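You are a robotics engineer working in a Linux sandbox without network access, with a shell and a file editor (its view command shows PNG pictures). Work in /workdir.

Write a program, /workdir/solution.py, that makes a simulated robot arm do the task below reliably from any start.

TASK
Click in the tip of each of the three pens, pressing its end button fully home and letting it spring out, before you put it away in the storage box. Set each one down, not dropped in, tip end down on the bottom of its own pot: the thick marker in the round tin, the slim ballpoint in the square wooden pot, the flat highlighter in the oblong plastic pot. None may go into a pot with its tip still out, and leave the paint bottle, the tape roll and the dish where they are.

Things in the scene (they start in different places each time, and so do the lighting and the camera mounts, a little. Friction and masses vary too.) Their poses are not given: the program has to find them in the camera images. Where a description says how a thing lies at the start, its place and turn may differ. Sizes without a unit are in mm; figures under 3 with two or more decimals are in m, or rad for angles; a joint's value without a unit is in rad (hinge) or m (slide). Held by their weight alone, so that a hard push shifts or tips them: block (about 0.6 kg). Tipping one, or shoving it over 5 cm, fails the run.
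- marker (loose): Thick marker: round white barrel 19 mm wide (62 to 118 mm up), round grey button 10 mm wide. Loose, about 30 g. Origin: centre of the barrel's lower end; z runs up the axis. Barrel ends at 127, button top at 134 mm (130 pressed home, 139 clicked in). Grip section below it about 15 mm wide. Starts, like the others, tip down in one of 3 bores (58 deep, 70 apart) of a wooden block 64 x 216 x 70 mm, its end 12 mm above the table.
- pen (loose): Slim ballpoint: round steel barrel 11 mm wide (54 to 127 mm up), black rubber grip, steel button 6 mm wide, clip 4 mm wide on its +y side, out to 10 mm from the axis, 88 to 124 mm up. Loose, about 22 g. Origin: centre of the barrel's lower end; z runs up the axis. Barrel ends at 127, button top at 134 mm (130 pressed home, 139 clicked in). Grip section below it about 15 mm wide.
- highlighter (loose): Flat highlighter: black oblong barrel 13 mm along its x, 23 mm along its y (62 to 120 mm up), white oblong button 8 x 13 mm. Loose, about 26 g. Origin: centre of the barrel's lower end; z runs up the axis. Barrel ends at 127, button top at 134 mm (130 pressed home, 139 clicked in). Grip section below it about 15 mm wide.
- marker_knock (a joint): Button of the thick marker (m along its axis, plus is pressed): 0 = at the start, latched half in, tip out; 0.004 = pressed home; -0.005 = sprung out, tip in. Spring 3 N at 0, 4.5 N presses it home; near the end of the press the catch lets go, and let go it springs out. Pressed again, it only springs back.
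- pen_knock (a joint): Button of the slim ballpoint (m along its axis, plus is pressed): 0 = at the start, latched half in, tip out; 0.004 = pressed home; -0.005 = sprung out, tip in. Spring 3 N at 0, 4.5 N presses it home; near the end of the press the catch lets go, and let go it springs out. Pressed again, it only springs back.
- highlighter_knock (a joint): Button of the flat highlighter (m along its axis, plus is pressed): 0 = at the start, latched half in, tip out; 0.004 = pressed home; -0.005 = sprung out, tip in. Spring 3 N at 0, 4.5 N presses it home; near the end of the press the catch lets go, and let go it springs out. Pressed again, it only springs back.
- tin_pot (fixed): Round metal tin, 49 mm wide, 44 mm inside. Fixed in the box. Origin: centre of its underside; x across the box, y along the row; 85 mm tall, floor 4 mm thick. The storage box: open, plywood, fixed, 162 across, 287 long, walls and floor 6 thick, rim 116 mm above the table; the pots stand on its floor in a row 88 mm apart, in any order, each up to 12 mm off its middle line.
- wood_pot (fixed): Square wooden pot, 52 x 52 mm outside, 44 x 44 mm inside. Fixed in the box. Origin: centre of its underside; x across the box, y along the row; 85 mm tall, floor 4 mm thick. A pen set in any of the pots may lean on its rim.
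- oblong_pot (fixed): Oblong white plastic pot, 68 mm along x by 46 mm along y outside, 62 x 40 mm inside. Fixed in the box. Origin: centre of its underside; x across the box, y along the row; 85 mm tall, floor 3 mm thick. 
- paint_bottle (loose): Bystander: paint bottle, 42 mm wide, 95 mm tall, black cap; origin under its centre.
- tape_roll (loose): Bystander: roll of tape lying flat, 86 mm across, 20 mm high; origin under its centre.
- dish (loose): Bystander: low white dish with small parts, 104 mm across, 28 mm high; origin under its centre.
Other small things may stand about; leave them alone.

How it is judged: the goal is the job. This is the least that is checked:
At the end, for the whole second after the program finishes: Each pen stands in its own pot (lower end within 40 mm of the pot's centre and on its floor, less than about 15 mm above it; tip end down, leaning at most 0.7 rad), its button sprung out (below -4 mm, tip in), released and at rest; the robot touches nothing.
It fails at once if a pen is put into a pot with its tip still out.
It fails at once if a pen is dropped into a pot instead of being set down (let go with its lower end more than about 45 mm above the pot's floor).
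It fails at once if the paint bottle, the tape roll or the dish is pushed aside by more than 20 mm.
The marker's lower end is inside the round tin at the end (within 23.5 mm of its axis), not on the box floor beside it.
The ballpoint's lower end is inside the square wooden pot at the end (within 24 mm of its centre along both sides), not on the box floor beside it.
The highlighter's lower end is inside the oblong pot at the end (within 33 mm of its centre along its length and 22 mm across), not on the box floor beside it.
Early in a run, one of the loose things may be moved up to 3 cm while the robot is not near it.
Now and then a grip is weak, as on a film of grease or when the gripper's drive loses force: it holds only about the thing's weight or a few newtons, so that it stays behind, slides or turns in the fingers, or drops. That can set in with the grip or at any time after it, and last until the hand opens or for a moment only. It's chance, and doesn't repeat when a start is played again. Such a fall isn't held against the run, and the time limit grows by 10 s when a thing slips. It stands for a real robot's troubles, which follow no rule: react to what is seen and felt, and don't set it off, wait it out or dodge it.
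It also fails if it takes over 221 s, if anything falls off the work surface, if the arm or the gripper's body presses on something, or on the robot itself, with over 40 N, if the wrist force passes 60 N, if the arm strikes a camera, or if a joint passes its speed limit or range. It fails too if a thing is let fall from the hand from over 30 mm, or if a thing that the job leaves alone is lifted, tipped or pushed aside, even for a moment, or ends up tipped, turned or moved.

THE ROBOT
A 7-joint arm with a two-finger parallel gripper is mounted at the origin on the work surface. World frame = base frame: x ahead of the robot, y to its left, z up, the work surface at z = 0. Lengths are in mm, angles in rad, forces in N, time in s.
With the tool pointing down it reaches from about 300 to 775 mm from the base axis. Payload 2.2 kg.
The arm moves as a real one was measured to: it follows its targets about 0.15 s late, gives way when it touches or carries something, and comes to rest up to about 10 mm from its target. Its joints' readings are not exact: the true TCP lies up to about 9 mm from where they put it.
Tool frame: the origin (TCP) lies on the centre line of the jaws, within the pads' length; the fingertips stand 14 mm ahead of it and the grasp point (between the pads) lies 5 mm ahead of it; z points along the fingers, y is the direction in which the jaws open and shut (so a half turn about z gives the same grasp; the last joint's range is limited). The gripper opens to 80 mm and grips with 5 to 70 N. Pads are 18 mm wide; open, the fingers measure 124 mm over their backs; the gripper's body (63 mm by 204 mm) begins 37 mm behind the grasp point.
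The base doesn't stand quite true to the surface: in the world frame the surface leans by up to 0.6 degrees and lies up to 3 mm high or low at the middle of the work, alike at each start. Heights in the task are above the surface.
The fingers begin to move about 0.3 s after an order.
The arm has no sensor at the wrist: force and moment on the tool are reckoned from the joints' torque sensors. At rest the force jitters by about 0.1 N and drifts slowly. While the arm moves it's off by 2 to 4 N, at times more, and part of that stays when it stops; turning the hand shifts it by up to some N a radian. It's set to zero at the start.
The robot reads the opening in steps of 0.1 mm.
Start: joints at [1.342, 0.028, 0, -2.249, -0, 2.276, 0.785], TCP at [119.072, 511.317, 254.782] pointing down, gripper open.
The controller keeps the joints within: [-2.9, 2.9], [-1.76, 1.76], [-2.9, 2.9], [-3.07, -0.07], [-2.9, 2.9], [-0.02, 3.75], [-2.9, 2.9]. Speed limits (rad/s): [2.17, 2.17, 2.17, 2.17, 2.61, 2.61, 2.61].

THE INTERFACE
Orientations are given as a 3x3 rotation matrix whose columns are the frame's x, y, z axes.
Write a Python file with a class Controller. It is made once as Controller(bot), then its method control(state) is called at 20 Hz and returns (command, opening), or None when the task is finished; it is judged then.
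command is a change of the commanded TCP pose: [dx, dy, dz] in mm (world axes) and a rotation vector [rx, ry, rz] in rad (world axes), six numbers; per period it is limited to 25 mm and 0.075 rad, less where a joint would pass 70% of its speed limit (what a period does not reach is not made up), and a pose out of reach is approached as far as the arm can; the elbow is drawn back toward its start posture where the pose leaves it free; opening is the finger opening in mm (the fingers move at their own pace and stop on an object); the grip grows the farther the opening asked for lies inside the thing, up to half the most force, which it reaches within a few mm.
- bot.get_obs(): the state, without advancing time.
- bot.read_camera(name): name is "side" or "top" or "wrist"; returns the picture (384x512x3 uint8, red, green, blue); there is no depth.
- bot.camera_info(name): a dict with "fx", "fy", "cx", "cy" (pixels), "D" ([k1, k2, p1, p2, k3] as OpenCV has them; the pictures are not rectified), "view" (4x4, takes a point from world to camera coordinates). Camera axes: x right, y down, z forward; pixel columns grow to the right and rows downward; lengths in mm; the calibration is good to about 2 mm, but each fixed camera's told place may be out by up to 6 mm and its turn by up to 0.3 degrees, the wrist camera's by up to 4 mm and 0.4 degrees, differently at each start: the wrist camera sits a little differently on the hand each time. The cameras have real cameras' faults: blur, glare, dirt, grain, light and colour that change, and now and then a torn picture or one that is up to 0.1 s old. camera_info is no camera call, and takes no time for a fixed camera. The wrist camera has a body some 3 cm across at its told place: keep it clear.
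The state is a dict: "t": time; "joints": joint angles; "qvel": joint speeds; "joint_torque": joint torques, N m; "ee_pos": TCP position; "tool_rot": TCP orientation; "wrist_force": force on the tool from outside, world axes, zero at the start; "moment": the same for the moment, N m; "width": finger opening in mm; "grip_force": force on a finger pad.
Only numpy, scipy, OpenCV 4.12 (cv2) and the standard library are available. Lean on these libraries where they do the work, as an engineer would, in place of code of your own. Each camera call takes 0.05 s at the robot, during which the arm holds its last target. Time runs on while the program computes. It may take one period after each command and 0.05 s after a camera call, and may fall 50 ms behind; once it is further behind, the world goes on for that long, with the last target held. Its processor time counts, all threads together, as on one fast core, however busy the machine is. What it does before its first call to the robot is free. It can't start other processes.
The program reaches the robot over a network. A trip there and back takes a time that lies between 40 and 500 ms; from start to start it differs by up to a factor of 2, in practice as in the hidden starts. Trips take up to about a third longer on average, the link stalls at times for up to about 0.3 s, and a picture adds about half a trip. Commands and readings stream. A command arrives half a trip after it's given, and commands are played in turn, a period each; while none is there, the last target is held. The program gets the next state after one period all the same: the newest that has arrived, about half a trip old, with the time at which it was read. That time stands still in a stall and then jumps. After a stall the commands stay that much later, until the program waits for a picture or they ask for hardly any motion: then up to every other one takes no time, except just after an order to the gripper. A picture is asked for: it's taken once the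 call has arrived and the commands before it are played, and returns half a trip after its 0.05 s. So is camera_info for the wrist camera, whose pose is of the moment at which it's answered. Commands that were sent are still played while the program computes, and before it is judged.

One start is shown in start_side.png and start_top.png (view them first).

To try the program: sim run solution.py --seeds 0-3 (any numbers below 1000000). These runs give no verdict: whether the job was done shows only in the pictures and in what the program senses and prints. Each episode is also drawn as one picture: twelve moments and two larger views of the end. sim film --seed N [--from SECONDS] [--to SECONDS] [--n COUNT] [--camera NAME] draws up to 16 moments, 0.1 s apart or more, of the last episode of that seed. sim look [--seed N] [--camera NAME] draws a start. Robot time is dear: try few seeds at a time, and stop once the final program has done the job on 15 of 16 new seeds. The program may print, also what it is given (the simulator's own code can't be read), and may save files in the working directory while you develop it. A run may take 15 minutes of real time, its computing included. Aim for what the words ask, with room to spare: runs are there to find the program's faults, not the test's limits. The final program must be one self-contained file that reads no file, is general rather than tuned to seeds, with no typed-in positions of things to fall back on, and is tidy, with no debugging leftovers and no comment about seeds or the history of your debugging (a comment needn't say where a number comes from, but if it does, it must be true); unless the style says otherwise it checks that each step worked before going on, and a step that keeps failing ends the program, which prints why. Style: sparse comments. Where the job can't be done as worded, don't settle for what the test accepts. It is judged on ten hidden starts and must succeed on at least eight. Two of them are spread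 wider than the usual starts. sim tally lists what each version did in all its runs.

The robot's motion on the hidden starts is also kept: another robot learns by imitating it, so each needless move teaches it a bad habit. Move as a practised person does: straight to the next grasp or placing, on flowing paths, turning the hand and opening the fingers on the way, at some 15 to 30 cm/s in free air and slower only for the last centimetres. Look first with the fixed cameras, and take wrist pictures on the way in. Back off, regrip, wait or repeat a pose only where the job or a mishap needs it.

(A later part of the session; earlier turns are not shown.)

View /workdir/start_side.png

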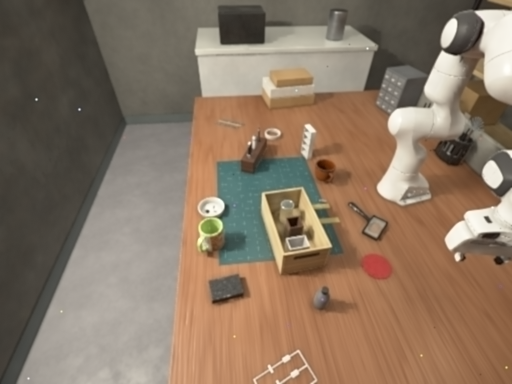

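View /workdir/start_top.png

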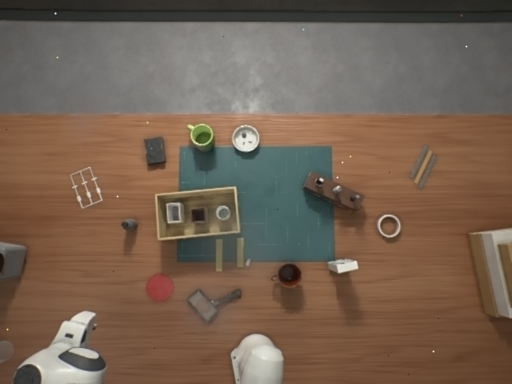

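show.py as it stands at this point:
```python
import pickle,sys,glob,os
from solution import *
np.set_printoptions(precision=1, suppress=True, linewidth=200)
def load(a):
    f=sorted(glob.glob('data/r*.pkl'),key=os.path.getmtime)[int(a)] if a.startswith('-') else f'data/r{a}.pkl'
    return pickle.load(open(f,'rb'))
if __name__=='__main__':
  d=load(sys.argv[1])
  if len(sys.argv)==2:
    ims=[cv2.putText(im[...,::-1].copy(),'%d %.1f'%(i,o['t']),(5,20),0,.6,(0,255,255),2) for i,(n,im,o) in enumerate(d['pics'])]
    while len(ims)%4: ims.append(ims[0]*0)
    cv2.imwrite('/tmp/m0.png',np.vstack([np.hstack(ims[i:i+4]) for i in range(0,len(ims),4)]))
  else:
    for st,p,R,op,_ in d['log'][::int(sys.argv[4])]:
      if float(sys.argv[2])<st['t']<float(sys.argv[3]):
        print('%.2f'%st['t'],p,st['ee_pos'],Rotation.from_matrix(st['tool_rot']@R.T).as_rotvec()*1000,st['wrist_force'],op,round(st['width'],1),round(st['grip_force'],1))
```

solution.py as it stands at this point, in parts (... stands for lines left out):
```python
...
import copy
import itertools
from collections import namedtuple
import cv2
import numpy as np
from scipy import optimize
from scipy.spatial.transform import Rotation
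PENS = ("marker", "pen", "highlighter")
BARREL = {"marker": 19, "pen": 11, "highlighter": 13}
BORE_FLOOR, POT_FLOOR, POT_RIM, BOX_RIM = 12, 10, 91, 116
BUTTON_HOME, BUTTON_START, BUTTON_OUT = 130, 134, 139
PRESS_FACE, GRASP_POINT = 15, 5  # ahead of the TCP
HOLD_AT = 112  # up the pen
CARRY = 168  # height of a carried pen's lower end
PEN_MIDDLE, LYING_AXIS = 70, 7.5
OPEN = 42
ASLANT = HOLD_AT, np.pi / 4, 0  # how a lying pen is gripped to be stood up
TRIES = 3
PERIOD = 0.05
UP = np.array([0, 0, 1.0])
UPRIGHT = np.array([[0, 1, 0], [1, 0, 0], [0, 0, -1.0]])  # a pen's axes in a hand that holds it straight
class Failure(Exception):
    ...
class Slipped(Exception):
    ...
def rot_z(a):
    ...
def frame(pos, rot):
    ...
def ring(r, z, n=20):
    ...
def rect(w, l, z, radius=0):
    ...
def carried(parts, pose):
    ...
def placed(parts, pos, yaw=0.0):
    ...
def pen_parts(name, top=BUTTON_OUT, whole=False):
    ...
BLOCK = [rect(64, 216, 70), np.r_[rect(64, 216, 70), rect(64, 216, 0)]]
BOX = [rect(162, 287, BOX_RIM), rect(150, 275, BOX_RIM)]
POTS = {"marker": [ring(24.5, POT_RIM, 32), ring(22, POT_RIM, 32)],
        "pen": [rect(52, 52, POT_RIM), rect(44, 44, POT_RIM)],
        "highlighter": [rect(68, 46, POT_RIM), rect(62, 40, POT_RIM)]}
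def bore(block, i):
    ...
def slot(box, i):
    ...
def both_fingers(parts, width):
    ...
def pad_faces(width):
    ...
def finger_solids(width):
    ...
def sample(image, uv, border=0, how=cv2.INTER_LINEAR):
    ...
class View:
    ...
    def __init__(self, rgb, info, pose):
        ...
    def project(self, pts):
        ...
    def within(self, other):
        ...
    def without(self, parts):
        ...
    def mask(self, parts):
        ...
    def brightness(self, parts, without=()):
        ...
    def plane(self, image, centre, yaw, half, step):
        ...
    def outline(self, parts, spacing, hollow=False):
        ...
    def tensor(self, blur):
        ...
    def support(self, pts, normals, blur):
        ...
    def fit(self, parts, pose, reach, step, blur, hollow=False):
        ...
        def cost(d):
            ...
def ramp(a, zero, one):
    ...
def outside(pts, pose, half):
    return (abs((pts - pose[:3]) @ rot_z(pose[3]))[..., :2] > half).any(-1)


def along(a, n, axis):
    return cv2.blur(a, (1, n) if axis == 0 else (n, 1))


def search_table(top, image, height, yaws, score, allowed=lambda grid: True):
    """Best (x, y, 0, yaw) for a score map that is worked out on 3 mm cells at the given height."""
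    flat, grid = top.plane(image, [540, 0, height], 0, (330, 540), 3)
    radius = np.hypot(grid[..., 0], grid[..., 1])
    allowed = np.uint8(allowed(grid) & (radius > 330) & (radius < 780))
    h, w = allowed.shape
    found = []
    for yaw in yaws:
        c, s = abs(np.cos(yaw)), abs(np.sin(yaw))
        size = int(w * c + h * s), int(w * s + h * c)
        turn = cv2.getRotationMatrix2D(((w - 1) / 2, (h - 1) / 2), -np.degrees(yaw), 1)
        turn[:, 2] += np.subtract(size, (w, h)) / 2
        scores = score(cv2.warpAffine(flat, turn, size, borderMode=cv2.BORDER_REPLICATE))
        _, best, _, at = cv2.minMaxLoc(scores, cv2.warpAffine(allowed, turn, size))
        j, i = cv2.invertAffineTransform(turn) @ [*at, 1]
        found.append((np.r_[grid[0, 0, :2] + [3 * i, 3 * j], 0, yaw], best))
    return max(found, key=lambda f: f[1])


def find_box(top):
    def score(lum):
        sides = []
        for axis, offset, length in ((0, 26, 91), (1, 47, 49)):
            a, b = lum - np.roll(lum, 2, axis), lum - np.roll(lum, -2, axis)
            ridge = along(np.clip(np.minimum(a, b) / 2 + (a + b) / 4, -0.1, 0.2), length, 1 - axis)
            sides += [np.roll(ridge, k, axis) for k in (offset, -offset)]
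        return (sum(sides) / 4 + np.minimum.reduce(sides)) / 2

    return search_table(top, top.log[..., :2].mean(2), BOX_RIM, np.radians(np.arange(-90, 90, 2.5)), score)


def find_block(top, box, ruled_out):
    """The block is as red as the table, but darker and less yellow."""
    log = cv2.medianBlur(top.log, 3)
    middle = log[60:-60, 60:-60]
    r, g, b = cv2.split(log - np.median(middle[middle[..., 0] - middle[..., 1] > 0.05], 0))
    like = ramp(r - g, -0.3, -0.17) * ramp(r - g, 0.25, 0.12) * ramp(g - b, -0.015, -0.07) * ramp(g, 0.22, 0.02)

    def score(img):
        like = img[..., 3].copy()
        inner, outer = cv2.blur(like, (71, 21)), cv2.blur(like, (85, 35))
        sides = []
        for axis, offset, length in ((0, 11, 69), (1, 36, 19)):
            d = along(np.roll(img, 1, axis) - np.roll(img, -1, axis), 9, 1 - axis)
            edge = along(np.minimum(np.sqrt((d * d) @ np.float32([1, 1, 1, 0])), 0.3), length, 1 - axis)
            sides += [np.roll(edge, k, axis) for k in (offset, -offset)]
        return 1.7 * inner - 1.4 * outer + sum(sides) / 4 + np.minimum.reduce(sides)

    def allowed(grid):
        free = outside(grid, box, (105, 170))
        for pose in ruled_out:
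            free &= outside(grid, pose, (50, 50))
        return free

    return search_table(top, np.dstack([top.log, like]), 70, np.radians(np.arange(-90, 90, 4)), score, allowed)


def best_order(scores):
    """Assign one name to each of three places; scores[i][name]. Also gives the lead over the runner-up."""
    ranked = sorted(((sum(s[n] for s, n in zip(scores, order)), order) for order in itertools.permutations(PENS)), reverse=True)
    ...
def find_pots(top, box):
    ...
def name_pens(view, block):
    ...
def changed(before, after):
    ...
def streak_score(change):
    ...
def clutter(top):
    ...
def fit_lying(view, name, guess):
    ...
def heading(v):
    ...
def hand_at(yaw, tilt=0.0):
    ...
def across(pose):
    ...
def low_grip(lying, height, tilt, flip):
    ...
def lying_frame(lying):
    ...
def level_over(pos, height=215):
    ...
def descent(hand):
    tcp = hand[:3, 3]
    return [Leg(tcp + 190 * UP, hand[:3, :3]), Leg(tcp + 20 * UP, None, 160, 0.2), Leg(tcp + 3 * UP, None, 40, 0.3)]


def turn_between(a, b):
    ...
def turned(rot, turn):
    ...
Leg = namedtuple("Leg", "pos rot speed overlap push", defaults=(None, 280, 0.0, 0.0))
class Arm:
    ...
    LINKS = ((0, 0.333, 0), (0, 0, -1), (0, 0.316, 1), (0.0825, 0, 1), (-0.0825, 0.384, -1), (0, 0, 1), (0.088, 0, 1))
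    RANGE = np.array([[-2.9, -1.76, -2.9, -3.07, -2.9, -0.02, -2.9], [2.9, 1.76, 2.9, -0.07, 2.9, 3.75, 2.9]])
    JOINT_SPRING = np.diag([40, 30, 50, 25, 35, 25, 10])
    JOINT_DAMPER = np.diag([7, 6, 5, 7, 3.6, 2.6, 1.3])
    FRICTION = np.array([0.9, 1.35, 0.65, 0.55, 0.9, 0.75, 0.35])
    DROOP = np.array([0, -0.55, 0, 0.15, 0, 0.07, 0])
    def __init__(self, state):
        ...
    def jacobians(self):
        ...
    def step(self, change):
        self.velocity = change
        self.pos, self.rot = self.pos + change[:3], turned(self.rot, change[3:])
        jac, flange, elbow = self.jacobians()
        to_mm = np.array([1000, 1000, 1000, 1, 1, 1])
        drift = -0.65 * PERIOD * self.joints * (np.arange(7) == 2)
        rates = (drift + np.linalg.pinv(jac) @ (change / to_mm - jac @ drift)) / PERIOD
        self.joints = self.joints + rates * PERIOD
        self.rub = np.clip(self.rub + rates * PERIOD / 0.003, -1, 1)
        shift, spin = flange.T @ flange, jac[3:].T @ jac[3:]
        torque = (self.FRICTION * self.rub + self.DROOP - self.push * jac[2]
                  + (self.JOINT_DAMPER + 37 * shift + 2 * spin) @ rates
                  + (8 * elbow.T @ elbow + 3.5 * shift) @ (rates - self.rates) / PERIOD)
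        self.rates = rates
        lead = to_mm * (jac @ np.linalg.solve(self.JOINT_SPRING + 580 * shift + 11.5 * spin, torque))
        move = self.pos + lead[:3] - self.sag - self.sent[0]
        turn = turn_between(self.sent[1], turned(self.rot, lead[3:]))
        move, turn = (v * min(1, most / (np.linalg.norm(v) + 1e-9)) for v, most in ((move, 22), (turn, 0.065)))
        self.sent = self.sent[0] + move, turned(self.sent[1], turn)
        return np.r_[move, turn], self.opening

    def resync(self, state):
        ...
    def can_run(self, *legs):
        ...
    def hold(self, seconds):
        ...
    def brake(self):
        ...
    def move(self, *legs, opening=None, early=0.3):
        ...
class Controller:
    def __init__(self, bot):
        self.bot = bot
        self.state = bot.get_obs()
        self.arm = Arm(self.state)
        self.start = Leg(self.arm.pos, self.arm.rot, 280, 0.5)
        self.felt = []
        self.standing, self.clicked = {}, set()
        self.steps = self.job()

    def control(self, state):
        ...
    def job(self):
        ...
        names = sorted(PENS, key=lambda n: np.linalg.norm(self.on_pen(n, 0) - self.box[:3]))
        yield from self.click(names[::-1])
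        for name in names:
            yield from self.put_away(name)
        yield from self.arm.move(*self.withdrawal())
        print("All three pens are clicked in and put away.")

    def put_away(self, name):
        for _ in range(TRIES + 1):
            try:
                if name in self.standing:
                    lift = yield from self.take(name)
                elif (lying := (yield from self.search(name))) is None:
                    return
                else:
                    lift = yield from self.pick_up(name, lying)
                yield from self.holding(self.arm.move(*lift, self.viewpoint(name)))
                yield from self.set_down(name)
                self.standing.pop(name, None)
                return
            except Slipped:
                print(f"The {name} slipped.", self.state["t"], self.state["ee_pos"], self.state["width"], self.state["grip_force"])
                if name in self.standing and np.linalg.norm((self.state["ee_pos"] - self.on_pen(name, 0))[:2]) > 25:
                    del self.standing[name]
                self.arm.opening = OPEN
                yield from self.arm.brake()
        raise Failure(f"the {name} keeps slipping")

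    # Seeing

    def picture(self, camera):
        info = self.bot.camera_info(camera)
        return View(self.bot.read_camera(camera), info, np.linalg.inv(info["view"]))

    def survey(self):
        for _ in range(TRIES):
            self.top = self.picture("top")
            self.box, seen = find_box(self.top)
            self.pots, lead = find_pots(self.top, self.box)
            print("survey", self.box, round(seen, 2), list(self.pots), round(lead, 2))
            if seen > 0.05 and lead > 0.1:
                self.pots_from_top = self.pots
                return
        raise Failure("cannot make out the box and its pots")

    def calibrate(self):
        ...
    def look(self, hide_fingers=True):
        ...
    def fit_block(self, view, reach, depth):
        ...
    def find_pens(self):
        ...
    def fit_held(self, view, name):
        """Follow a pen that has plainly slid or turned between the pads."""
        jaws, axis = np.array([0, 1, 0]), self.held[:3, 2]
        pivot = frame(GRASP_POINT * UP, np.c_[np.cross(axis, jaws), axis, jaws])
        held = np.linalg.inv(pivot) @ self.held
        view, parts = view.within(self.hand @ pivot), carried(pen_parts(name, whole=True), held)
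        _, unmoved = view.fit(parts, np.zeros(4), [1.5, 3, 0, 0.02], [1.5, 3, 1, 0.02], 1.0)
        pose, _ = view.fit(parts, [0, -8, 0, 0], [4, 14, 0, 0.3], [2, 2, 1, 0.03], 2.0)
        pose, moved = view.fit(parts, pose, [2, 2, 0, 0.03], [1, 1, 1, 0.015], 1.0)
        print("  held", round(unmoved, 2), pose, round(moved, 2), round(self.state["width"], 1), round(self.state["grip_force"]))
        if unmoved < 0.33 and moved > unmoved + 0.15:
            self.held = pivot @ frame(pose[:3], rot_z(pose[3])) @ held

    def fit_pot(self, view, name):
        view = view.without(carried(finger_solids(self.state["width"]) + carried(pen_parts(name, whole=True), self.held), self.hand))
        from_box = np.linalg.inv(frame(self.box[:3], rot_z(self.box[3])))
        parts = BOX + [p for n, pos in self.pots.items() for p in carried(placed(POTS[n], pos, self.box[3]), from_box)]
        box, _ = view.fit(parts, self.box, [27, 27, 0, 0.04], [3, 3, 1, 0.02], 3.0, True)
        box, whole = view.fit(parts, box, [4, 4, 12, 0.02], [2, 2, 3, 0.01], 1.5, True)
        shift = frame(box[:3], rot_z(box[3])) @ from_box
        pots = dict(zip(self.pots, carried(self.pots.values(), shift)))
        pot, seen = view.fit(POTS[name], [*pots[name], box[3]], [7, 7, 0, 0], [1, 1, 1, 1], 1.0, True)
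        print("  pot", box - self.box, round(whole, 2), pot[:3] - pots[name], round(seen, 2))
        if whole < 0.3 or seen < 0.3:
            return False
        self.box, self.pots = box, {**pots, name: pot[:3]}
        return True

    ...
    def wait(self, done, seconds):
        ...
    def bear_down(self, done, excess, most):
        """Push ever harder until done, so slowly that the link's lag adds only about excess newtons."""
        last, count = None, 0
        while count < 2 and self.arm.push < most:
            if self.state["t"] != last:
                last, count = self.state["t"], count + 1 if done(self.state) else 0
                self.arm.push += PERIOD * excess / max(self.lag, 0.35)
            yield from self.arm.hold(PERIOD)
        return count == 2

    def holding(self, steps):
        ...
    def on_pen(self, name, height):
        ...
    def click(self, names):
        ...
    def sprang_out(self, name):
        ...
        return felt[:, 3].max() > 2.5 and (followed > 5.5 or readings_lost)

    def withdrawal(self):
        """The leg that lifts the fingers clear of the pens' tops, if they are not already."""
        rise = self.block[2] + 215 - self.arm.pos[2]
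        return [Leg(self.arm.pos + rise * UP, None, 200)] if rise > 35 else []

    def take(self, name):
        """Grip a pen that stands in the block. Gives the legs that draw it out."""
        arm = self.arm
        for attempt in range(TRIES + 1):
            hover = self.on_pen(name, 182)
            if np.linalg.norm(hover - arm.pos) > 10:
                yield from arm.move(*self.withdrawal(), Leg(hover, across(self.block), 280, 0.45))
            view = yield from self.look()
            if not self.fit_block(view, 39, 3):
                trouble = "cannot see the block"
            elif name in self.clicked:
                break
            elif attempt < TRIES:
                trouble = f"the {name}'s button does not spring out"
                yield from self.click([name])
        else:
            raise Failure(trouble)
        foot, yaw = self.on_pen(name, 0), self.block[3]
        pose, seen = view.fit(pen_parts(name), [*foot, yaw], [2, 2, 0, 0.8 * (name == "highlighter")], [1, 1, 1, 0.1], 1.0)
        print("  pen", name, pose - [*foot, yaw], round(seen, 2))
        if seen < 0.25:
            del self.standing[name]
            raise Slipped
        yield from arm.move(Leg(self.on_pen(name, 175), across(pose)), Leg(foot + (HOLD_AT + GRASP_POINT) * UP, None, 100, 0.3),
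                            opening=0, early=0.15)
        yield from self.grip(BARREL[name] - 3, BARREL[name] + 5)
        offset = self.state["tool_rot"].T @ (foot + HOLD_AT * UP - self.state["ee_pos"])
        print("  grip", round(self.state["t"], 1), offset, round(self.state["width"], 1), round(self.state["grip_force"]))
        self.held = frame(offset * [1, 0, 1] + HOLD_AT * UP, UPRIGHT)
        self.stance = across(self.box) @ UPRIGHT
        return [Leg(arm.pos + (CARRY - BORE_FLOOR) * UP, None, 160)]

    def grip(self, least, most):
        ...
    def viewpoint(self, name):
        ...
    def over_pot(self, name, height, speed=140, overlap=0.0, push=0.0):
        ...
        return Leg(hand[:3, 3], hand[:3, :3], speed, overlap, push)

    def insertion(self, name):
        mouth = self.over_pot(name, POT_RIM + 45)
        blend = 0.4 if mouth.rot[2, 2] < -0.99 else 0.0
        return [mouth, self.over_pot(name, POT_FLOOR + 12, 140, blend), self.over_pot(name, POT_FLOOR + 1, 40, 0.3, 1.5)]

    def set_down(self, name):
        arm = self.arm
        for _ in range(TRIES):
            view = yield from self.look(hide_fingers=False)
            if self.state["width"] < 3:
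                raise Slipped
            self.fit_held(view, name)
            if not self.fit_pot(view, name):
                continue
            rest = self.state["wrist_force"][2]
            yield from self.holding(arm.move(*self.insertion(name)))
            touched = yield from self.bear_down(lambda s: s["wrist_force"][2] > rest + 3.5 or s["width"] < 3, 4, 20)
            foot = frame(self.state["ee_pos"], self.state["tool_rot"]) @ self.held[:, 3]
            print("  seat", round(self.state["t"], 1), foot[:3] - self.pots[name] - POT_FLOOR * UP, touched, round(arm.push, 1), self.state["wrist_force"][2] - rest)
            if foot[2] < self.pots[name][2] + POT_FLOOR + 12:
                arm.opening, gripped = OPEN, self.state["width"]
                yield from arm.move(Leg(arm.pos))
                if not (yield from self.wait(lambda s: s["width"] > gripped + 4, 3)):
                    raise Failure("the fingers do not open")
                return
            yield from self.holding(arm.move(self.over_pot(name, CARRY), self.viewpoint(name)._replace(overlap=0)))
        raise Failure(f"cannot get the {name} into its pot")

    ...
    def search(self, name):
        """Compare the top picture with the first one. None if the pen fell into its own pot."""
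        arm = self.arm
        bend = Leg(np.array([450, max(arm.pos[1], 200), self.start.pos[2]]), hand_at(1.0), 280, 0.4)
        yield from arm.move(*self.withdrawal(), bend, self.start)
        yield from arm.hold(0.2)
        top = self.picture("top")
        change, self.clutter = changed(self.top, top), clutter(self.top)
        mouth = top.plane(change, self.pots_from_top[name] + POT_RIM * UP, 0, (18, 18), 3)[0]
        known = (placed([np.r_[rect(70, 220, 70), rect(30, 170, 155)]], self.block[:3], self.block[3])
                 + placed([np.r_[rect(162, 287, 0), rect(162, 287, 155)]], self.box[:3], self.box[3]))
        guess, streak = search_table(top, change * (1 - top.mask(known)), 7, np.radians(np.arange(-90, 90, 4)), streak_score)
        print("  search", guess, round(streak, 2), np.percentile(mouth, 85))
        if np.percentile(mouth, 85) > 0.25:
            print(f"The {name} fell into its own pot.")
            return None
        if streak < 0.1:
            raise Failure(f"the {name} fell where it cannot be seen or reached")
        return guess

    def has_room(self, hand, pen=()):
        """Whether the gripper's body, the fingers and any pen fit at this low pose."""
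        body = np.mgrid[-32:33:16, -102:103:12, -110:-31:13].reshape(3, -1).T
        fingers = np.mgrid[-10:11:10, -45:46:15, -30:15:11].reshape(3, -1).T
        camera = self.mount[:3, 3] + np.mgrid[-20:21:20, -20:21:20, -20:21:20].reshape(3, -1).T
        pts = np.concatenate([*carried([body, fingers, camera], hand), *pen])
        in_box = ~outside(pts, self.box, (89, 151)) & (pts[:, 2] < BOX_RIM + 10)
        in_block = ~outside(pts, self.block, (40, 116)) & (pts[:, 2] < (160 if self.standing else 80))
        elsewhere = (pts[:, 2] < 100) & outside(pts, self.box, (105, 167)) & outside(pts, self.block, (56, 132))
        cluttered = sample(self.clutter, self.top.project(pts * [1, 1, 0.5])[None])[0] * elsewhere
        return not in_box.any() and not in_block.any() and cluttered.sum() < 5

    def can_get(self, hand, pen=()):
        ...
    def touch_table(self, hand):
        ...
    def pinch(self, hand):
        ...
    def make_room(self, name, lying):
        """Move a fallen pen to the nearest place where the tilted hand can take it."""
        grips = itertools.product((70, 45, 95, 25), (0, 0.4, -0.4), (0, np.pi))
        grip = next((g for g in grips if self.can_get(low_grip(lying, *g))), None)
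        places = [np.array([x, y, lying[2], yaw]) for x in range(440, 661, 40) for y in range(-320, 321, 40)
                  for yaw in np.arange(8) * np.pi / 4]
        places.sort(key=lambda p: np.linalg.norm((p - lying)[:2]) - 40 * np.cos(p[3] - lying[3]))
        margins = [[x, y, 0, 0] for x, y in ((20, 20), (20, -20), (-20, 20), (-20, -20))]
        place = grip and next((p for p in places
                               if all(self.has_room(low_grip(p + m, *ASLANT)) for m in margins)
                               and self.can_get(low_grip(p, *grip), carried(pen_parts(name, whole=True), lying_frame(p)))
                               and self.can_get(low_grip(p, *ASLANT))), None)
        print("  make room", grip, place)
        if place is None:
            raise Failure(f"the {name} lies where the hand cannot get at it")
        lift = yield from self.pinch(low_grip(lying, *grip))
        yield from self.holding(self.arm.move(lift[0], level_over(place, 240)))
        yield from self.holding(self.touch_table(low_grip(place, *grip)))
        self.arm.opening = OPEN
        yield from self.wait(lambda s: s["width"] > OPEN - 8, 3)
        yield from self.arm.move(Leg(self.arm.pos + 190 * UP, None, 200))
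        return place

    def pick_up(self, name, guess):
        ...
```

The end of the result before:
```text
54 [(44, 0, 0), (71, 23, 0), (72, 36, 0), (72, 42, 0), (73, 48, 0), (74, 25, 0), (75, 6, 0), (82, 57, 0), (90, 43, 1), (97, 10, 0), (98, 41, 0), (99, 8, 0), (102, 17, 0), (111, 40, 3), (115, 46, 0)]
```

```bash
cd /workdir; python3 - <<'E'
import re
s=open('solution.py').read()
def rep(a,b):
    global s
    assert s.count(a)==1,a
    s=s.replace(a,b)
def between(a,b,new):
    global s
    i=s.index(a); j=s.index(b,i); s=s[:i]+new+s[j:]
rep("rates = (drift + np.linalg.pinv(jac) @ (change / to_mm - jac @ drift)) / PERIOD","rates = np.clip((drift + np.linalg.pinv(jac) @ (change / to_mm - jac @ drift)) / PERIOD, -2, 2)")
rep("self.arm.rot, 280, 0.5)","self.arm.rot, 280, 0.45)")
rep('''        self.standing, self.clicked = {}, set()
''','''        self.standing, self.clicked = {}, set()
        self.held = np.eye(4)
''')
between("    def put_away","    # Seeing",'''    def put_away(self, name):
        for attempt in range(TRIES + 1):
            try:
                lift = (yield from self.take(name, attempt > 0)) if name in self.standing else None
                if lift is None:
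                    self.standing.pop(name, None)
                    guess = yield from self.search(name)
                    if guess is None:
                        return
                    lift = yield from self.pick_up(name, guess)
                yield from self.holding(self.arm.move(*lift, self.viewpoint(name)))
                yield from self.set_down(name)
                self.standing.pop(name, None)
                return
            except Slipped:
                print(f"The {name} slipped.")
                print("  at", self.state["t"], self.state["ee_pos"], self.state["width"], self.state["grip_force"])
                if name in self.standing and np.linalg.norm((self.state["ee_pos"] - self.on_pen(name, 0))[:2]) > 25:
                    del self.standing[name]
                foot = self.foot_in_pot(name)
                self.arm.opening = OPEN
                yield from self.arm.brake()
                if np.linalg.norm(foot[:2]) < 12 and foot[2] < 60:
                    return
        raise Failure(f"the {name} keeps slipping")

''')
rep('''        self.held = np.eye(4)
''','''        self.held = frame((HOLD_AT + GRASP_POINT) * UP, UPRIGHT)
''')
rep("seen > 0.05 and","seen > 0.045 and")
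rep("if unmoved < 0.33 and moved > unmoved + 0.15:","if unmoved < 0.33 and moved > max(unmoved + 0.15, 0.4):")
rep('''        view = view.without(carried(finger_solids(self.state["width"]) + carried(pen_parts(name, whole=True), self.held), self.hand))
''','''        in_hand = finger_solids(self.state["width"]) + carried(pen_parts(name, whole=True), self.held)
        view = view.without(carried(in_hand, self.hand))
''')
between("    def take(self","        offset =",'''    def hover(self, name):
        """Look at a standing pen from just above it, and click it again if its button stayed in."""
        for attempt in range(TRIES + 1):
            above = self.on_pen(name, 182)
            if np.linalg.norm(above - self.arm.pos) > 10:
                yield from self.arm.move(*self.withdrawal(), Leg(above, across(self.block), 280, 0.45))
            view = yield from self.look()
            seen = self.fit_block(view, 39, 3)
            if seen and name in self.clicked:
                return view
            if seen and attempt < TRIES:
                print(f"Pressing the {name} again.")
                yield from self.click([name])
        raise Failure(f"the {name}'s button does not spring out" if seen else "cannot see the block")

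    def take(self, name, in_doubt):
        """Grip a pen that stands in the block. Gives the legs that draw it out, or None if it is gone."""
        arm = self.arm
        view = yield from self.hover(name)
        foot, yaw = self.on_pen(name, 0), self.block[3]
        turn = 0.8 if name == "highlighter" else 0
        pose, seen = view.fit(pen_parts(name)[:-1], [*foot, yaw], [2, 2, 0, turn], [1, 1, 1, 0.1], 1.0)
        print("  pen", name, pose - [*foot, yaw], round(seen, 2))
        if in_doubt and seen < 0.28:
            return None
        yield from arm.move(Leg(self.on_pen(name, 175), across(pose)),
                            Leg(self.on_pen(name, HOLD_AT + GRASP_POINT), None, 100, 0.3), opening=0, early=0.15)
        yield from self.grip(BARREL[name] - 3, BARREL[name] + 5)
''')
rep('''    def set_down(self, name):''','''    def foot_in_pot(self, name):
        """The held pen's lower end, from the middle of its pot's floor."""
        foot = frame(self.state["ee_pos"], self.state["tool_rot"]) @ self.held[:, 3]
        return foot[:3] - self.pots[name] - POT_FLOOR * UP

    def release(self):
        self.arm.opening, gripped = OPEN, self.state["width"]
        yield from self.arm.move(Leg(self.arm.pos))
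        if not (yield from self.wait(lambda s: s["width"] > gripped + 4, 3)):
            raise Failure("the fingers do not open")

    def set_down(self, name):''')
between("            touched = yield from","            yield from self.holding(arm.move(self.over_pot(name, CARRY)",'''            yield from self.holding(self.bear_down(lambda s: s["wrist_force"][2] > rest + 3.5, 4, 20))
            print("  seat", round(self.state["t"], 1), self.foot_in_pot(name), round(arm.push, 1), self.state["wrist_force"][2] - rest)
            if self.foot_in_pot(name)[2] < 12:
                yield from self.release()
                return
''')
rep("        return count == 2\n","")
between("        bend = Leg(","        top = self.picture",'''        yield from arm.move(*self.withdrawal(), self.start)
        yield from arm.hold(0.2)
''')
between("        mouth = top.plane","    def has_room",'''        known = (placed([np.r_[rect(70, 220, 70), rect(30, 170, 155)]], self.block[:3], self.block[3])
                 + placed([np.r_[rect(162, 287, 0), rect(162, 287, 155)]], self.box[:3], self.box[3]))
        guess, streak = search_table(top, change * (1 - top.mask(known)), LYING_AXIS, 4, streak_score)
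        mouth, _ = top.plane(change, self.pots_from_top[name] + POT_RIM * UP, self.box[3], (24, 24), 3)
        print("  search", guess, round(streak, 2), np.percentile(mouth, 97))
        if streak > 0.12:
            return guess
        if np.percentile(mouth, 97) < 0.25:
            raise Failure(f"the {name} fell where it cannot be seen or reached")
        print(f"The {name} fell into its own pot.")
        return None

''')
rep("height, yaws, score","height, degrees, score")
rep("    for yaw in yaws:","    for yaw in np.radians(np.arange(-90, 90, degrees)):")
rep("np.radians(np.arange(-90, 90, 2.5))","2.5")
rep("70, np.radians(np.arange(-90, 90, 4)), score","70, 4, score")
rep('''        self.arm.opening = OPEN
        yield from self.wait(lambda s: s["width"] > OPEN - 8, 3)
''','''        yield from self.release()
''')
rep("Leg(tcp + 3 * UP, None, 40, 0.3)]","Leg(tcp + 4 * UP, None, 25, 0.3)]")
s=re.sub(r'(?m)^(\s*print\((?:"  |"survey"|"calibrate"|"look"|"block"|order).*)$',r'\1  #D',s)
open('work.py','w').write(s)
E
cat > mk.sh <<'E'
grep -v '#D$' work.py > solution.py
mk(){ cat work.py hook.py > dev.py; [ -n "$1" ] && sed "s/__PLAN__/$1/" inject.py >> dev.py; true; }
E
. ./mk.sh; grep -n print solution.py; mk; sim run dev.py --seeds 11,13,2 2>&1 || true
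```

```text
514:            print("Stopped:", why)
526:        print("All three pens are clicked in and put away.")
543:                print(f"The {name} slipped.")
721:                print(f"Pressing the {name} again.")
808:        print(f"The {name} fell into its own pot.")
seed 11: ran (56.13 s, 1.42 s of it while the program computed)
  peaks (forces smoothed over 0.04 s; joint_speed as a share of its limit): {'wrist_N': 11.21, 'joint_speed': 0.45}
  printed:
    data/r100794845.pkl
    survey [521.98 251.36   0.    -0.22] 0.07 ['highlighter', 'pen', 'marker'] 0.57
    calibrate [-4.29  0.29 -0.61  0.  ] 0.67 lag 0.57
    block [ 412.54 -265.63    0.     -0.1 ] 0.95
    look 6.2 [ 1.34 -2.45 -0.64]
      block [ 419.36 -273.29   -0.29   -0.12] 0.7
    ('highlighter', 'pen', 'marker') 0.49
      block [ 419.23 -273.41   -0.87   -0.11] 0.65
      click highlighter [ 0.82  0.4  -0.47] max 4.1 1.2:1.9 1.5:1.7 2.2:1.6 3.3:1.5 3.9:1.5 5.6:1.3 5.9:1.3 6.9:1.2 9.0:0.9 10.5:0.0 12.2:0.0
      click pen [-2.14  2.61 -0.57] max 4.0 1.5:1.7 2.9:1.6 3.9:1.5 5.9:1.3 7.5:1.1 10.0:0.0 12.2:0.0
      click marker [-1.02  2.05 -0.15] max 4.5 1.6:1.7 3.0:1.6 4.9:1.4 6.4:1.2 8.4:1.0 10.6:0.0
    look 16.8 [-0.66  2.02  2.54]
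      block [ 420.43 -273.79   -0.7    -0.13] 0.54
      pen marker [ 0.08 -0.21  0.    0.  ] 0.67
      grip 18.8 [-0.91  0.39  4.55] 18.1 35
    look 22.9 [ 1.57  2.36 -2.06]
      held 0.58 [ 1.   -0.25  0.   -0.02] 0.59 18.1 35
      pot [11.67 -7.67  4.35 -0.01] 0.71 [1.5 2.5 0. ] 0.64
      seat 25.3 [-0.89 -0.09  0.99] 6.1 5.491092678654379
    look 30.0 [ 0.76  0.52 -1.24]
      block [ 419.45 -273.24    0.1    -0.11] 0.68
      pen pen [-0.01 -0.31  0.    0.  ] 0.58
      grip 32.0 [-1.48  0.33  4.07] 10.1 35
    look 36.0 [ 1.61  1.53 -1.61]
      held 0.57 [ 1.89 -9.73  0.   -0.08] 0.52 10.7 6
      pot [ 0.04 -0.93  0.87  0.01] 0.72 [-0.61  0.19  0.  ] 0.75
      seat 39.7 [-7.36 -2.1  -9.21] 14.9 4.02162390389303
    look 44.4 [ 1.09  0.88 -1.08]
      block [ 418.35 -273.15    0.37   -0.11] 0.64
      pen highlighter [-0.15  0.12  0.    0.08] 0.59
      grip 46.5 [-1.83  0.26  4.22] 12.8 35
    look 50.5 [ 1.01  1.86 -1.11]
      held 0.51 [  0.83 -10.87   0.    -0.1 ] 0.44 12.8 35
      pot [-1.13  0.86 -1.01  0.  ] 0.73 [1.36 0.9  0.  ] 0.85
      seat 52.6 [-0.83  0.98  1.29] 4.3 7.418239517825901
    All three pens are clicked in and put away.
seed 13: ran (54.34 s, 1.43 s of it while the program computed)
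  peaks (forces smoothed over 0.04 s; joint_speed as a share of its limit): {'wrist_N': 10.44, 'joint_speed': 0.37}
  printed:
    data/r113591757.pkl
    survey [ 677.4  -192.74    0.     -0.31] 0.15 ['highlighter', 'pen', 'marker'] 0.6
    calibrate [-1.07  1.47 -3.33  0.  ] 0.71 lag 0.55
    block [555.89 317.04   0.     0.38] 1.0
    look 4.9 [ 2.22  0.95 -0.93]
      block [552.86 300.73   7.9    0.36] 0.7
    ('marker', 'pen', 'highlighter') 0.66
      block [552.4  301.2    8.53   0.36] 0.64
      click highlighter [-0.48 -0.97 -1.33] max 3.3 1.8:1.6 3.6:1.4 6.1:1.1 8.3:0.0 10.8:0.0 12.1:0.0
      click pen [-1.57 -0.96 -2.61] max 3.6 1.9:1.6 3.7:1.4 6.7:1.1 8.7:0.9 11.1:0.0 13.0:0.0
      click marker [-1.8  -0.59 -3.75] max 4.0 2.1:1.6 4.1:1.4 7.0:1.1 9.7:0.0 11.5:0.0
    look 17.1 [-0.93  0.26  2.06]
      block [550.69 303.39   7.39   0.35] 0.73
      pen marker [-0.23 -0.08  0.    0.  ] 0.79
      grip 19.1 [0.02 0.26 4.66] 18.1 35
    look 22.7 [1.29 1.43 0.32]
      held 0.65 [ 1.25 -0.27  0.   -0.02] 0.66 18.1 35
      pot [ -6.23 -16.18   4.28   0.01] 0.72 [ 3.26 -0.22  0.  ] 0.72
      seat 25.0 [-1.46  0.96  1.74] 5.1 6.052927812211788
    look 29.3 [ 0.51  0.28 -0.78]
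      block [551.71 303.06   6.68   0.36] 0.63
      pen pen [-0.6   0.01  0.    0.  ] 0.47
      grip 31.4 [-0.85  0.43  4.23] 10.1 35
    look 35.4 [ 2.05  0.84 -0.94]
      held 0.53 [  2.2  -14.86   0.    -0.08] 0.55 10.1 35
      pot [-3.18 -2.23  0.23 -0.01] 0.78 [0.21 1.64 0.  ] 0.71
      seat 37.4 [-0.97  1.1   3.46] 3.7 7.127722440057271
    look 42.1 [ 0.6   0.74 -0.46]
      block [551.61 304.6    7.61   0.36] 0.58
      pen highlighter [-0.36 -0.13  0.   -0.15] 0.62
      grip 44.3 [-0.38  0.61  4.3 ] 12.8 35
    look 48.8 [ 2.26  0.23 -1.22]
      held 0.49 [ 0.15 -8.39  0.   -0.12] 0.47 12.8 35
      pot [-1.67 -0.08 -1.45  0.  ] 0.78 [ 0.4  -1.08  0.  ] 0.69
      seat 51.0 [-1.7   1.67 -0.12] 4.4 6.240436827482304
    All three pens are clicked in and put away.
seed 2: ran (69.1 s, 1.45 s of it while the program computed)
  peaks (forces smoothed over 0.04 s; joint_speed as a share of its limit): {'wrist_N': 11.0, 'joint_speed': 0.49}
  printed:
    data/r111894017.pkl
    survey [558.03 293.33   0.    -0.26] 0.19 ['pen', 'marker', 'highlighter'] 0.19
    calibrate [-3.83  0.1  -1.28  0.  ] 0.62 lag 0.84
    block [ 450.29 -305.22    0.     -0.31] 1.14
    look 7.3 [ 1.53 -0.26  1.37]
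      block [ 447.3  -311.33    2.93   -0.34] 0.74
    ('pen', 'marker', 'highlighter') 0.56
      block [ 447.03 -311.35    2.75   -0.34] 0.65
      click pen [-0.24 -0.16 -1.76] max 2.9 1.0:1.6 1.2:1.5 1.4:1.5 1.4:1.5 1.4:1.5 1.4:1.5 1.3:1.5 1.1:1.5 2.0:1.3 3.1:0.0 3.5:0.0 4.0:0.0 4.5:0.0 5.5:0.0 6.8:0.0 8.8:0.0
      click marker [-2.75  3.25 -3.87] max 4.2 1.2:1.8 2.5:1.6 4.2:1.4 5.5:1.3 8.5:1.0 10.9:0.0 12.5:0.0
      click highlighter [-1.13  3.31 -3.4 ] max 4.2 1.1:1.8 2.8:1.6 4.6:1.4 6.5:1.2 10.6:0.0 12.1:0.0
    look 21.6 [-0.63  2.27  2.4 ]
      block [ 447.34 -313.04    1.68   -0.34] 0.62
      pen highlighter [-0.44  0.68  0.   -0.13] 0.54
      grip 24.0 [-1.84  0.86  4.59] 12.8 35
    look 28.7 [ 1.86  2.52 -1.99]
      held 0.43 [ 1.74 -0.45  0.   -0.02] 0.46 12.8 35
      pot [ 1.89 -8.59  6.11 -0.01] 0.71 [-1.79 -0.01  0.  ] 0.72
      seat 31.0 [-1.31  0.21  1.03] 3.4 7.424305065975497
    look 36.7 [ 0.74  0.58 -1.03]
      block [ 446.04 -313.44    0.61   -0.34] 0.72
      pen marker [-0.1  0.   0.   0. ] 0.84
      grip 39.0 [-1.69  1.35  4.95] 18.3 35
    look 43.7 [ 1.2   2.41 -1.87]
      held 0.51 [ 2.63  0.99  0.   -0.03] 0.57 18.1 35
      pot [-1.11  0.73 -0.62 -0.01] 0.83 [-0.22 -0.22  0.  ] 0.61
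      seat 46.0 [-0.78  0.05  0.93] 4.1 3.52209232253573
    look 51.5 [ 0.6   0.19 -1.25]
      block [ 444.7  -313.4     1.54   -0.34] 0.67
    Pressing the pen again.
      click pen [-1.15  2.45 -2.91] max 3.2 1.1:1.8 1.7:1.7 3.2:1.5 5.6:1.3 7.1:1.1 8.8:1.0 10.4:0.0 12.1:0.0
    look 56.3 [-0.39  2.7   2.28]
      block [ 446.21 -312.28    1.36   -0.34] 0.66
      pen pen [0.03 0.37 0.   0.  ] 0.4
      grip 58.5 [-1.96  0.61  4.79] 10.5 10
    look 63.0 [ 1.08  1.94 -1.8 ]
      held 0.41 [  1.64 -23.27   0.    -0.07] 0.36 10.1 35
      pot [-0.16 -2.61 -2.15  0.01] 0.8 [ 0.34 -0.48  0.  ] 0.78
      seat 65.3 [-0.04  0.78  2.78] 4.1 7.0062989484656795
    All three pens are clicked in and put away.
seed 2 drawn, picture: /workdir/pics/film_17_2.png
seed 11 drawn, picture: /workdir/pics/film_17_11.png
seed 13 drawn, picture: /workdir/pics/film_17_13.png
3 run
```

```bash
cd /workdir; python3 show.py 111894017 9.2 11.4 1; python3 show.py 100794845 37.5 40.5 2
python3 -c "
import cv2,numpy as np
cv2.imwrite('/tmp/m0.png',np.vstack([cv2.imread(f'pics/film_17_{s}.png')[675:] for s in (2,11,13)]))"
```

View /tmp/m0.png

```text
9.24 [ 423.5 -377.3  160.7] [ 424.3 -375.7  168.1] [ 9.1 -2.4 -1.4] [ 0.7 -0.8 -0.2] 0 0.4 0.0
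9.32 [ 423.5 -377.3  160.7] [ 423.6 -375.6  162.9] [ 9.3 -1.  -1.8] [-0.2 -0.8  1.3] 0 0.4 0.0
9.38 [ 423.5 -377.3  160.7] [ 423.3 -375.4  159.8] [ 9.4 -0.6 -1.8] [-1.5  0.2  3. ] 0 0.4 1.6
9.44 [ 423.5 -377.3  160.7] [ 423.4 -375.8  158.4] [ 7.3 -1.3  0.3] [-0.3 -1.3  4.5] 0 0.4 2.1
9.49 [ 423.5 -377.3  160.7] [ 423.4 -376.4  158.2] [ 4.7 -1.2  2.5] [-0.5 -1.2  5.6] 0 0.4 2.2
9.54 [ 423.5 -377.3  160.7] [ 423.3 -377.   158.1] [ 1.7 -0.2  1.7] [-1.  -1.6  6.2] 0 0.4 2.7
9.59 [ 423.5 -377.3  160.7] [ 423.3 -377.5  158. ] [-0.9  0.8 -0.3] [-0.7 -0.5  6.7] 0 0.4 2.9
9.62 [ 423.5 -377.3  160.8] [ 423.3 -377.5  158. ] [-1.8  1.2 -0.9] [-0.7 -0.3  6.8] 0 0.4 2.8
9.62 [ 423.5 -377.3  161.1] [ 423.3 -377.5  158. ] [-1.8  1.2 -0.9] [-0.7 -0.3  6.8] 0 0.4 2.8
9.72 [ 423.5 -377.3  161.5] [ 423.6 -377.3  158.3] [-2.7  2.3 -2.4] [ 0.  -0.3  5.6] 0 0.4 2.1
9.80 [ 423.5 -377.3  162.2] [ 423.9 -376.9  158.5] [-2.3  2.2 -2.9] [-0.7 -0.3  4.2] 0 0.4 1.8
9.85 [ 423.5 -377.3  163. ] [ 424.  -376.8  158.6] [-1.8  1.9 -3.1] [-0.5 -0.4  3.5] 0 0.4 1.7
9.90 [ 423.5 -377.3  163.9] [ 423.8 -376.6  158.8] [-1.2  1.5 -3.3] [-0.3 -0.9  2.2] 0 0.4 1.6
9.93 [ 423.5 -377.3  164.8] [ 423.7 -376.4  159. ] [-0.7  1.3 -3.4] [-0.6 -1.   2.3] 0 0.4 1.6
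9.98 [ 423.5 -377.3  165.7] [ 423.4 -376.2  159.2] [ 0.   1.1 -3.5] [ 0.2 -1.5  2.4] 0 0.4 1.5
10.04 [ 423.5 -377.3  166.6] [ 423.  -375.9  159.4] [ 0.7  1.  -3.5] [-0.2 -0.8  3. ] 0 0.4 1.5
10.10 [ 423.5 -377.3  167.7] [ 422.8 -375.7  159.4] [ 1.4  1.  -3.6] [ 0.4 -1.1  2.2] 0 0.4 1.5
10.15 [ 423.5 -377.3  169.2] [ 422.6 -375.6  159.4] [ 1.8  1.1 -3.7] [ 0.2 -1.4  2. ] 0 0.4 1.5
10.16 [ 423.5 -377.3  171.1] [ 422.6 -375.6  159.4] [ 1.9  1.2 -3.7] [ 0.4 -1.1  2.1] 0 0.4 1.5
10.19 [ 423.5 -377.3  173.2] [ 422.5 -375.5  159.3] [ 2.1  1.4 -3.6] [ 0.4 -1.4  2.2] 0 0.4 1.5
10.29 [ 423.5 -377.3  175.7] [ 422.5 -375.3  158.9] [ 2.8  2.4 -3.5] [ 0.4 -1.4  2.4] 0 0.4 1.6
10.35 [ 423.5 -377.3  177.9] [ 422.4 -375.2  158.6] [ 3.2  3.  -3.4] [ 0.5 -1.1  2.4] 0 0.4 1.7
10.39 [ 423.6 -377.   179.6] [ 422.4 -375.1  158.6] [ 3.2  3.2 -3.5] [ 0.3 -1.2  2.7] 0 0.4 1.7
10.41 [ 424.  -376.1  180.8] [ 422.5 -375.1  158.7] [ 3.2  3.2 -3.4] [ 0.4 -1.3  2.5] 0 0.4 1.6
10.46 [ 424.5 -374.5  181.5] [ 422.5 -375.2  159.1] [ 2.9  2.8 -3.4] [ 0.2 -1.1  2. ] 0 0.4 1.5
10.52 [ 425.5 -371.8  181.7] [ 422.8 -375.3  160. ] [ 2.2  1.6 -3.3] [-0.5 -0.9  2.1] 0 0.4 1.3
10.60 [ 426.8 -368.2  181.7] [ 422.9 -375.2  161.1] [ 1.6  0.3 -3.2] [-0.2 -1.5 -0.7] 0 0.4 0.0
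10.64 [ 428.5 -363.5  181.7] [ 422.9 -375.1  161.4] [ 1.8  0.2 -3.1] [ 0.4 -1.1 -1.1] 0 0.4 0.0
10.69 [ 430.5 -357.8  181.7] [ 422.8 -374.8  162. ] [ 3.   0.9 -3. ] [ 1.1 -0.4 -0.7] 0 0.4 0.0
10.72 [ 432.8 -351.4  181.7] [ 422.8 -374.6  162.4] [ 3.7  1.2 -2.9] [ 0.8 -0.4 -1.2] 0 0.4 0.0
10.78 [ 435.3 -344.3  181.7] [ 422.8 -374.4  163.5] [ 4.1  1.1 -2.8] [ 0.4 -1.1 -1. ] 0 0.4 0.0
10.82 [ 437.8 -337.3  181.7] [ 422.9 -374.4  164.8] [ 4.   0.4 -2.7] [-0.2 -1.7 -1.6] 0 0.4 0.0
10.87 [ 440.1 -330.8  181.7] [ 423.  -374.4  166.8] [ 3.7 -0.8 -2.6] [-0.4 -0.7 -2. ] 0 0.4 0.0
10.95 [ 442.1 -325.2  181.7] [ 423.1 -374.4  171.4] [ 3.2 -3.1 -2.5] [ 0.7 -1.1 -2.1] 0 0.4 0.0
11.00 [ 443.8 -320.5  181.7] [ 423.1 -374.3  174.7] [ 3.1 -4.2 -2.5] [ 0.1 -1.5 -1.3] 0 0.4 0.0
11.05 [ 445.1 -316.8  181.7] [ 423.1 -374.2  178.1] [ 3.1 -5.  -2.4] [ 0.4  0.2 -0.9] 0 0.4 0.0
11.10 [ 446.  -314.2  181.5] [ 423.1 -374.   181. ] [ 3.3 -5.3 -2.4] [ 0.4 -0.8  0.1] 0 0.4 0.0
11.15 [ 446.6 -312.5  181. ] [ 423.2 -373.5  182.9] [ 3.9 -5.  -2.4] [-0.3 -0.1 -0.7] 0 0.4 0.0
11.19 [ 446.9 -311.6  179.9] [ 423.5 -372.6  183.7] [ 4.8 -4.3 -2.4] [-1.  -1.9 -0.2] 0 0.4 0.0
11.24 [ 447.  -311.4  178.4] [ 424.5 -370.6  183.9] [ 5.7 -3.4 -2.4] [-0.9 -1.8  0.5] 0 0.4 0.0
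11.29 [ 447.  -311.4  176.5] [ 425.8 -367.3  183.2] [ 7.2 -1.7 -2.3] [ 0.2 -2.3  0.5] 0 0.4 0.0
11.34 [ 447.  -311.4  174.4] [ 427.3 -362.4  182.2] [ 9.4  1.1 -2.2] [-0.1 -2.3 -0.6] 0 0.4 0.0
11.39 [ 447.  -311.4  172.3] [ 429.4 -356.7  181.4] [ 9.7  2.8 -1.9] [-0.9 -1.8  0.1] 0 0.4 0.0
37.53 [536.3 243.7 135.2] [535.3 244.  169.7] [ 0.8  0.7 -2.7] [ 0.2 -1.4  1.4] 0 10.7 6.0
37.64 [536.3 243.7 133. ] [535.6 244.1 156.1] [ 1.2  0.4 -2.6] [ 0.6 -0.4  1.3] 0 10.7 6.0
37.74 [536.3 243.7 132.3] [535.9 244.2 147. ] [ 1.4 -0.3 -2.5] [ 0.3 -0.8 -0.4] 0 10.7 6.0
37.84 [536.3 243.7 132.3] [535.9 244.3 141.2] [ 1.  -0.6 -2.3] [-0.5 -0.6  2.5] 0 10.7 6.0
37.93 [536.3 243.7 132.3] [535.7 244.1 137.2] [-0.3 -0.4 -2.1] [-0.5 -1.2  1.6] 0 10.7 6.0
38.04 [536.3 243.7 132.3] [535.3 243.9 133.2] [-1.8  0.2 -1.7] [-0.2  0.3  0.7] 0 10.7 6.0
38.13 [536.3 243.7 132.3] [535.1 243.8 130.8] [-2.6  0.6 -1.6] [-0.1 -0.3  2.7] 0 10.7 6.0
38.21 [536.3 243.7 132.3] [535.1 243.9 130.2] [-2.6  0.3 -1.4] [-0.1  0.3  2.2] 0 10.7 6.0
38.34 [536.3 243.7 132.3] [535.  243.9 130.2] [-1.7  1.  -2.8] [-0.3  0.3  2.3] 0 10.7 6.0
38.44 [536.3 243.7 132.3] [534.7 244.  130. ] [-0.3  2.3 -3. ] [-0.2  0.1  2.2] 0 10.7 6.0
38.54 [536.3 243.7 132.3] [534.4 243.7 129.5] [ 0.4  4.  -2. ] [-0.6 -0.3  2.4] 0 10.7 6.0
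38.64 [536.3 243.7 132.3] [534.  243.3 128.7] [ 0.3  5.8 -1.7] [ 0.8 -0.8  2.3] 0 10.7 6.0
38.73 [536.3 243.7 132.3] [533.6 243.1 128. ] [-0.1  7.4 -1.5] [ 0.5 -0.1  1.9] 0 10.7 6.0
38.84 [536.3 243.7 132.3] [533.  243.  127.1] [-0.7  9.  -1.3] [ 0.8 -0.2  2.6] 0 10.7 6.0
38.94 [536.3 243.7 132.3] [532.7 243.  126.4] [-1.1 10.1 -1.3] [0.  0.3 3. ] 0 10.7 6.0
39.03 [536.3 243.7 132.3] [532.3 242.8 125.7] [-1.5 11.1 -1.3] [0.4 0.  2.2] 0 10.7 6.0
39.14 [536.3 243.7 132.3] [531.9 242.6 124.9] [-2.  12.4 -1.3] [ 0.6 -0.1  2. ] 0 10.7 6.0
39.24 [536.3 243.7 132.3] [531.5 242.4 124.1] [-2.4 13.5 -1.3] [ 0.5 -0.   2.1] 0 10.7 6.0
39.33 [536.3 243.7 132.3] [531.2 242.2 123.3] [-2.7 14.6 -1.3] [0.4 0.7 2.7] 0 10.7 6.0
39.43 [536.3 243.7 132.3] [530.8 242.1 122.5] [-3.1 15.7 -1.3] [-0.7 -0.   2. ] 0 10.7 6.0
39.54 [536.3 243.7 132.3] [530.8 242.  122.2] [-3.  15.5 -1.3] [ 0.5 -0.6  3.6] 0 10.8 6.1
39.65 [536.3 243.7 132.3] [530.8 242.  122.1] [-3.  15.7 -1.3] [ 0.5 -0.6  4.4] 0 10.8 6.1
39.73 [536.3 243.7 132.3] [530.8 242.  122.1] [-3.1 15.8 -1.4] [ 0.2 -0.5  4.9] 42 10.8 6.1
39.85 [536.3 243.7 132.3] [530.8 242.  122. ] [-3.2 15.8 -1.3] [ 0.2 -0.6  5.6] 42 10.8 6.1
39.93 [536.3 243.7 132.3] [530.8 241.9 121.9] [-3.3 15.9 -1.4] [ 0.3 -0.5  6. ] 42 10.8 6.1
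40.05 [536.3 243.7 132.3] [530.8 241.8 121.9] [-3.3 16.  -1.4] [ 0.5 -0.4  6.5] 42 10.8 6.1
40.14 [536.3 243.7 132.3] [530.8 241.8 121.8] [-3.4 16.2 -1.4] [ 0.3 -0.4  6.9] 42 10.8 6.1
40.25 [536.3 243.7 132.3] [530.8 241.7 121.7] [-3.5 16.3 -1.4] [ 0.4 -0.   7.2] 42 10.8 6.2
40.33 [536.3 243.7 132.3] [531.1 241.9 121.9] [-2.7 14.5 -1.4] [ 0.  -0.4  5.3] 42 10.8 5.5
40.44 [536.3 243.7 132.3] [532.1 242.7 122.6] [-0.3 10.1 -1.3] [-0.6 -0.8 -0.1] 42 10.8 5.3
```

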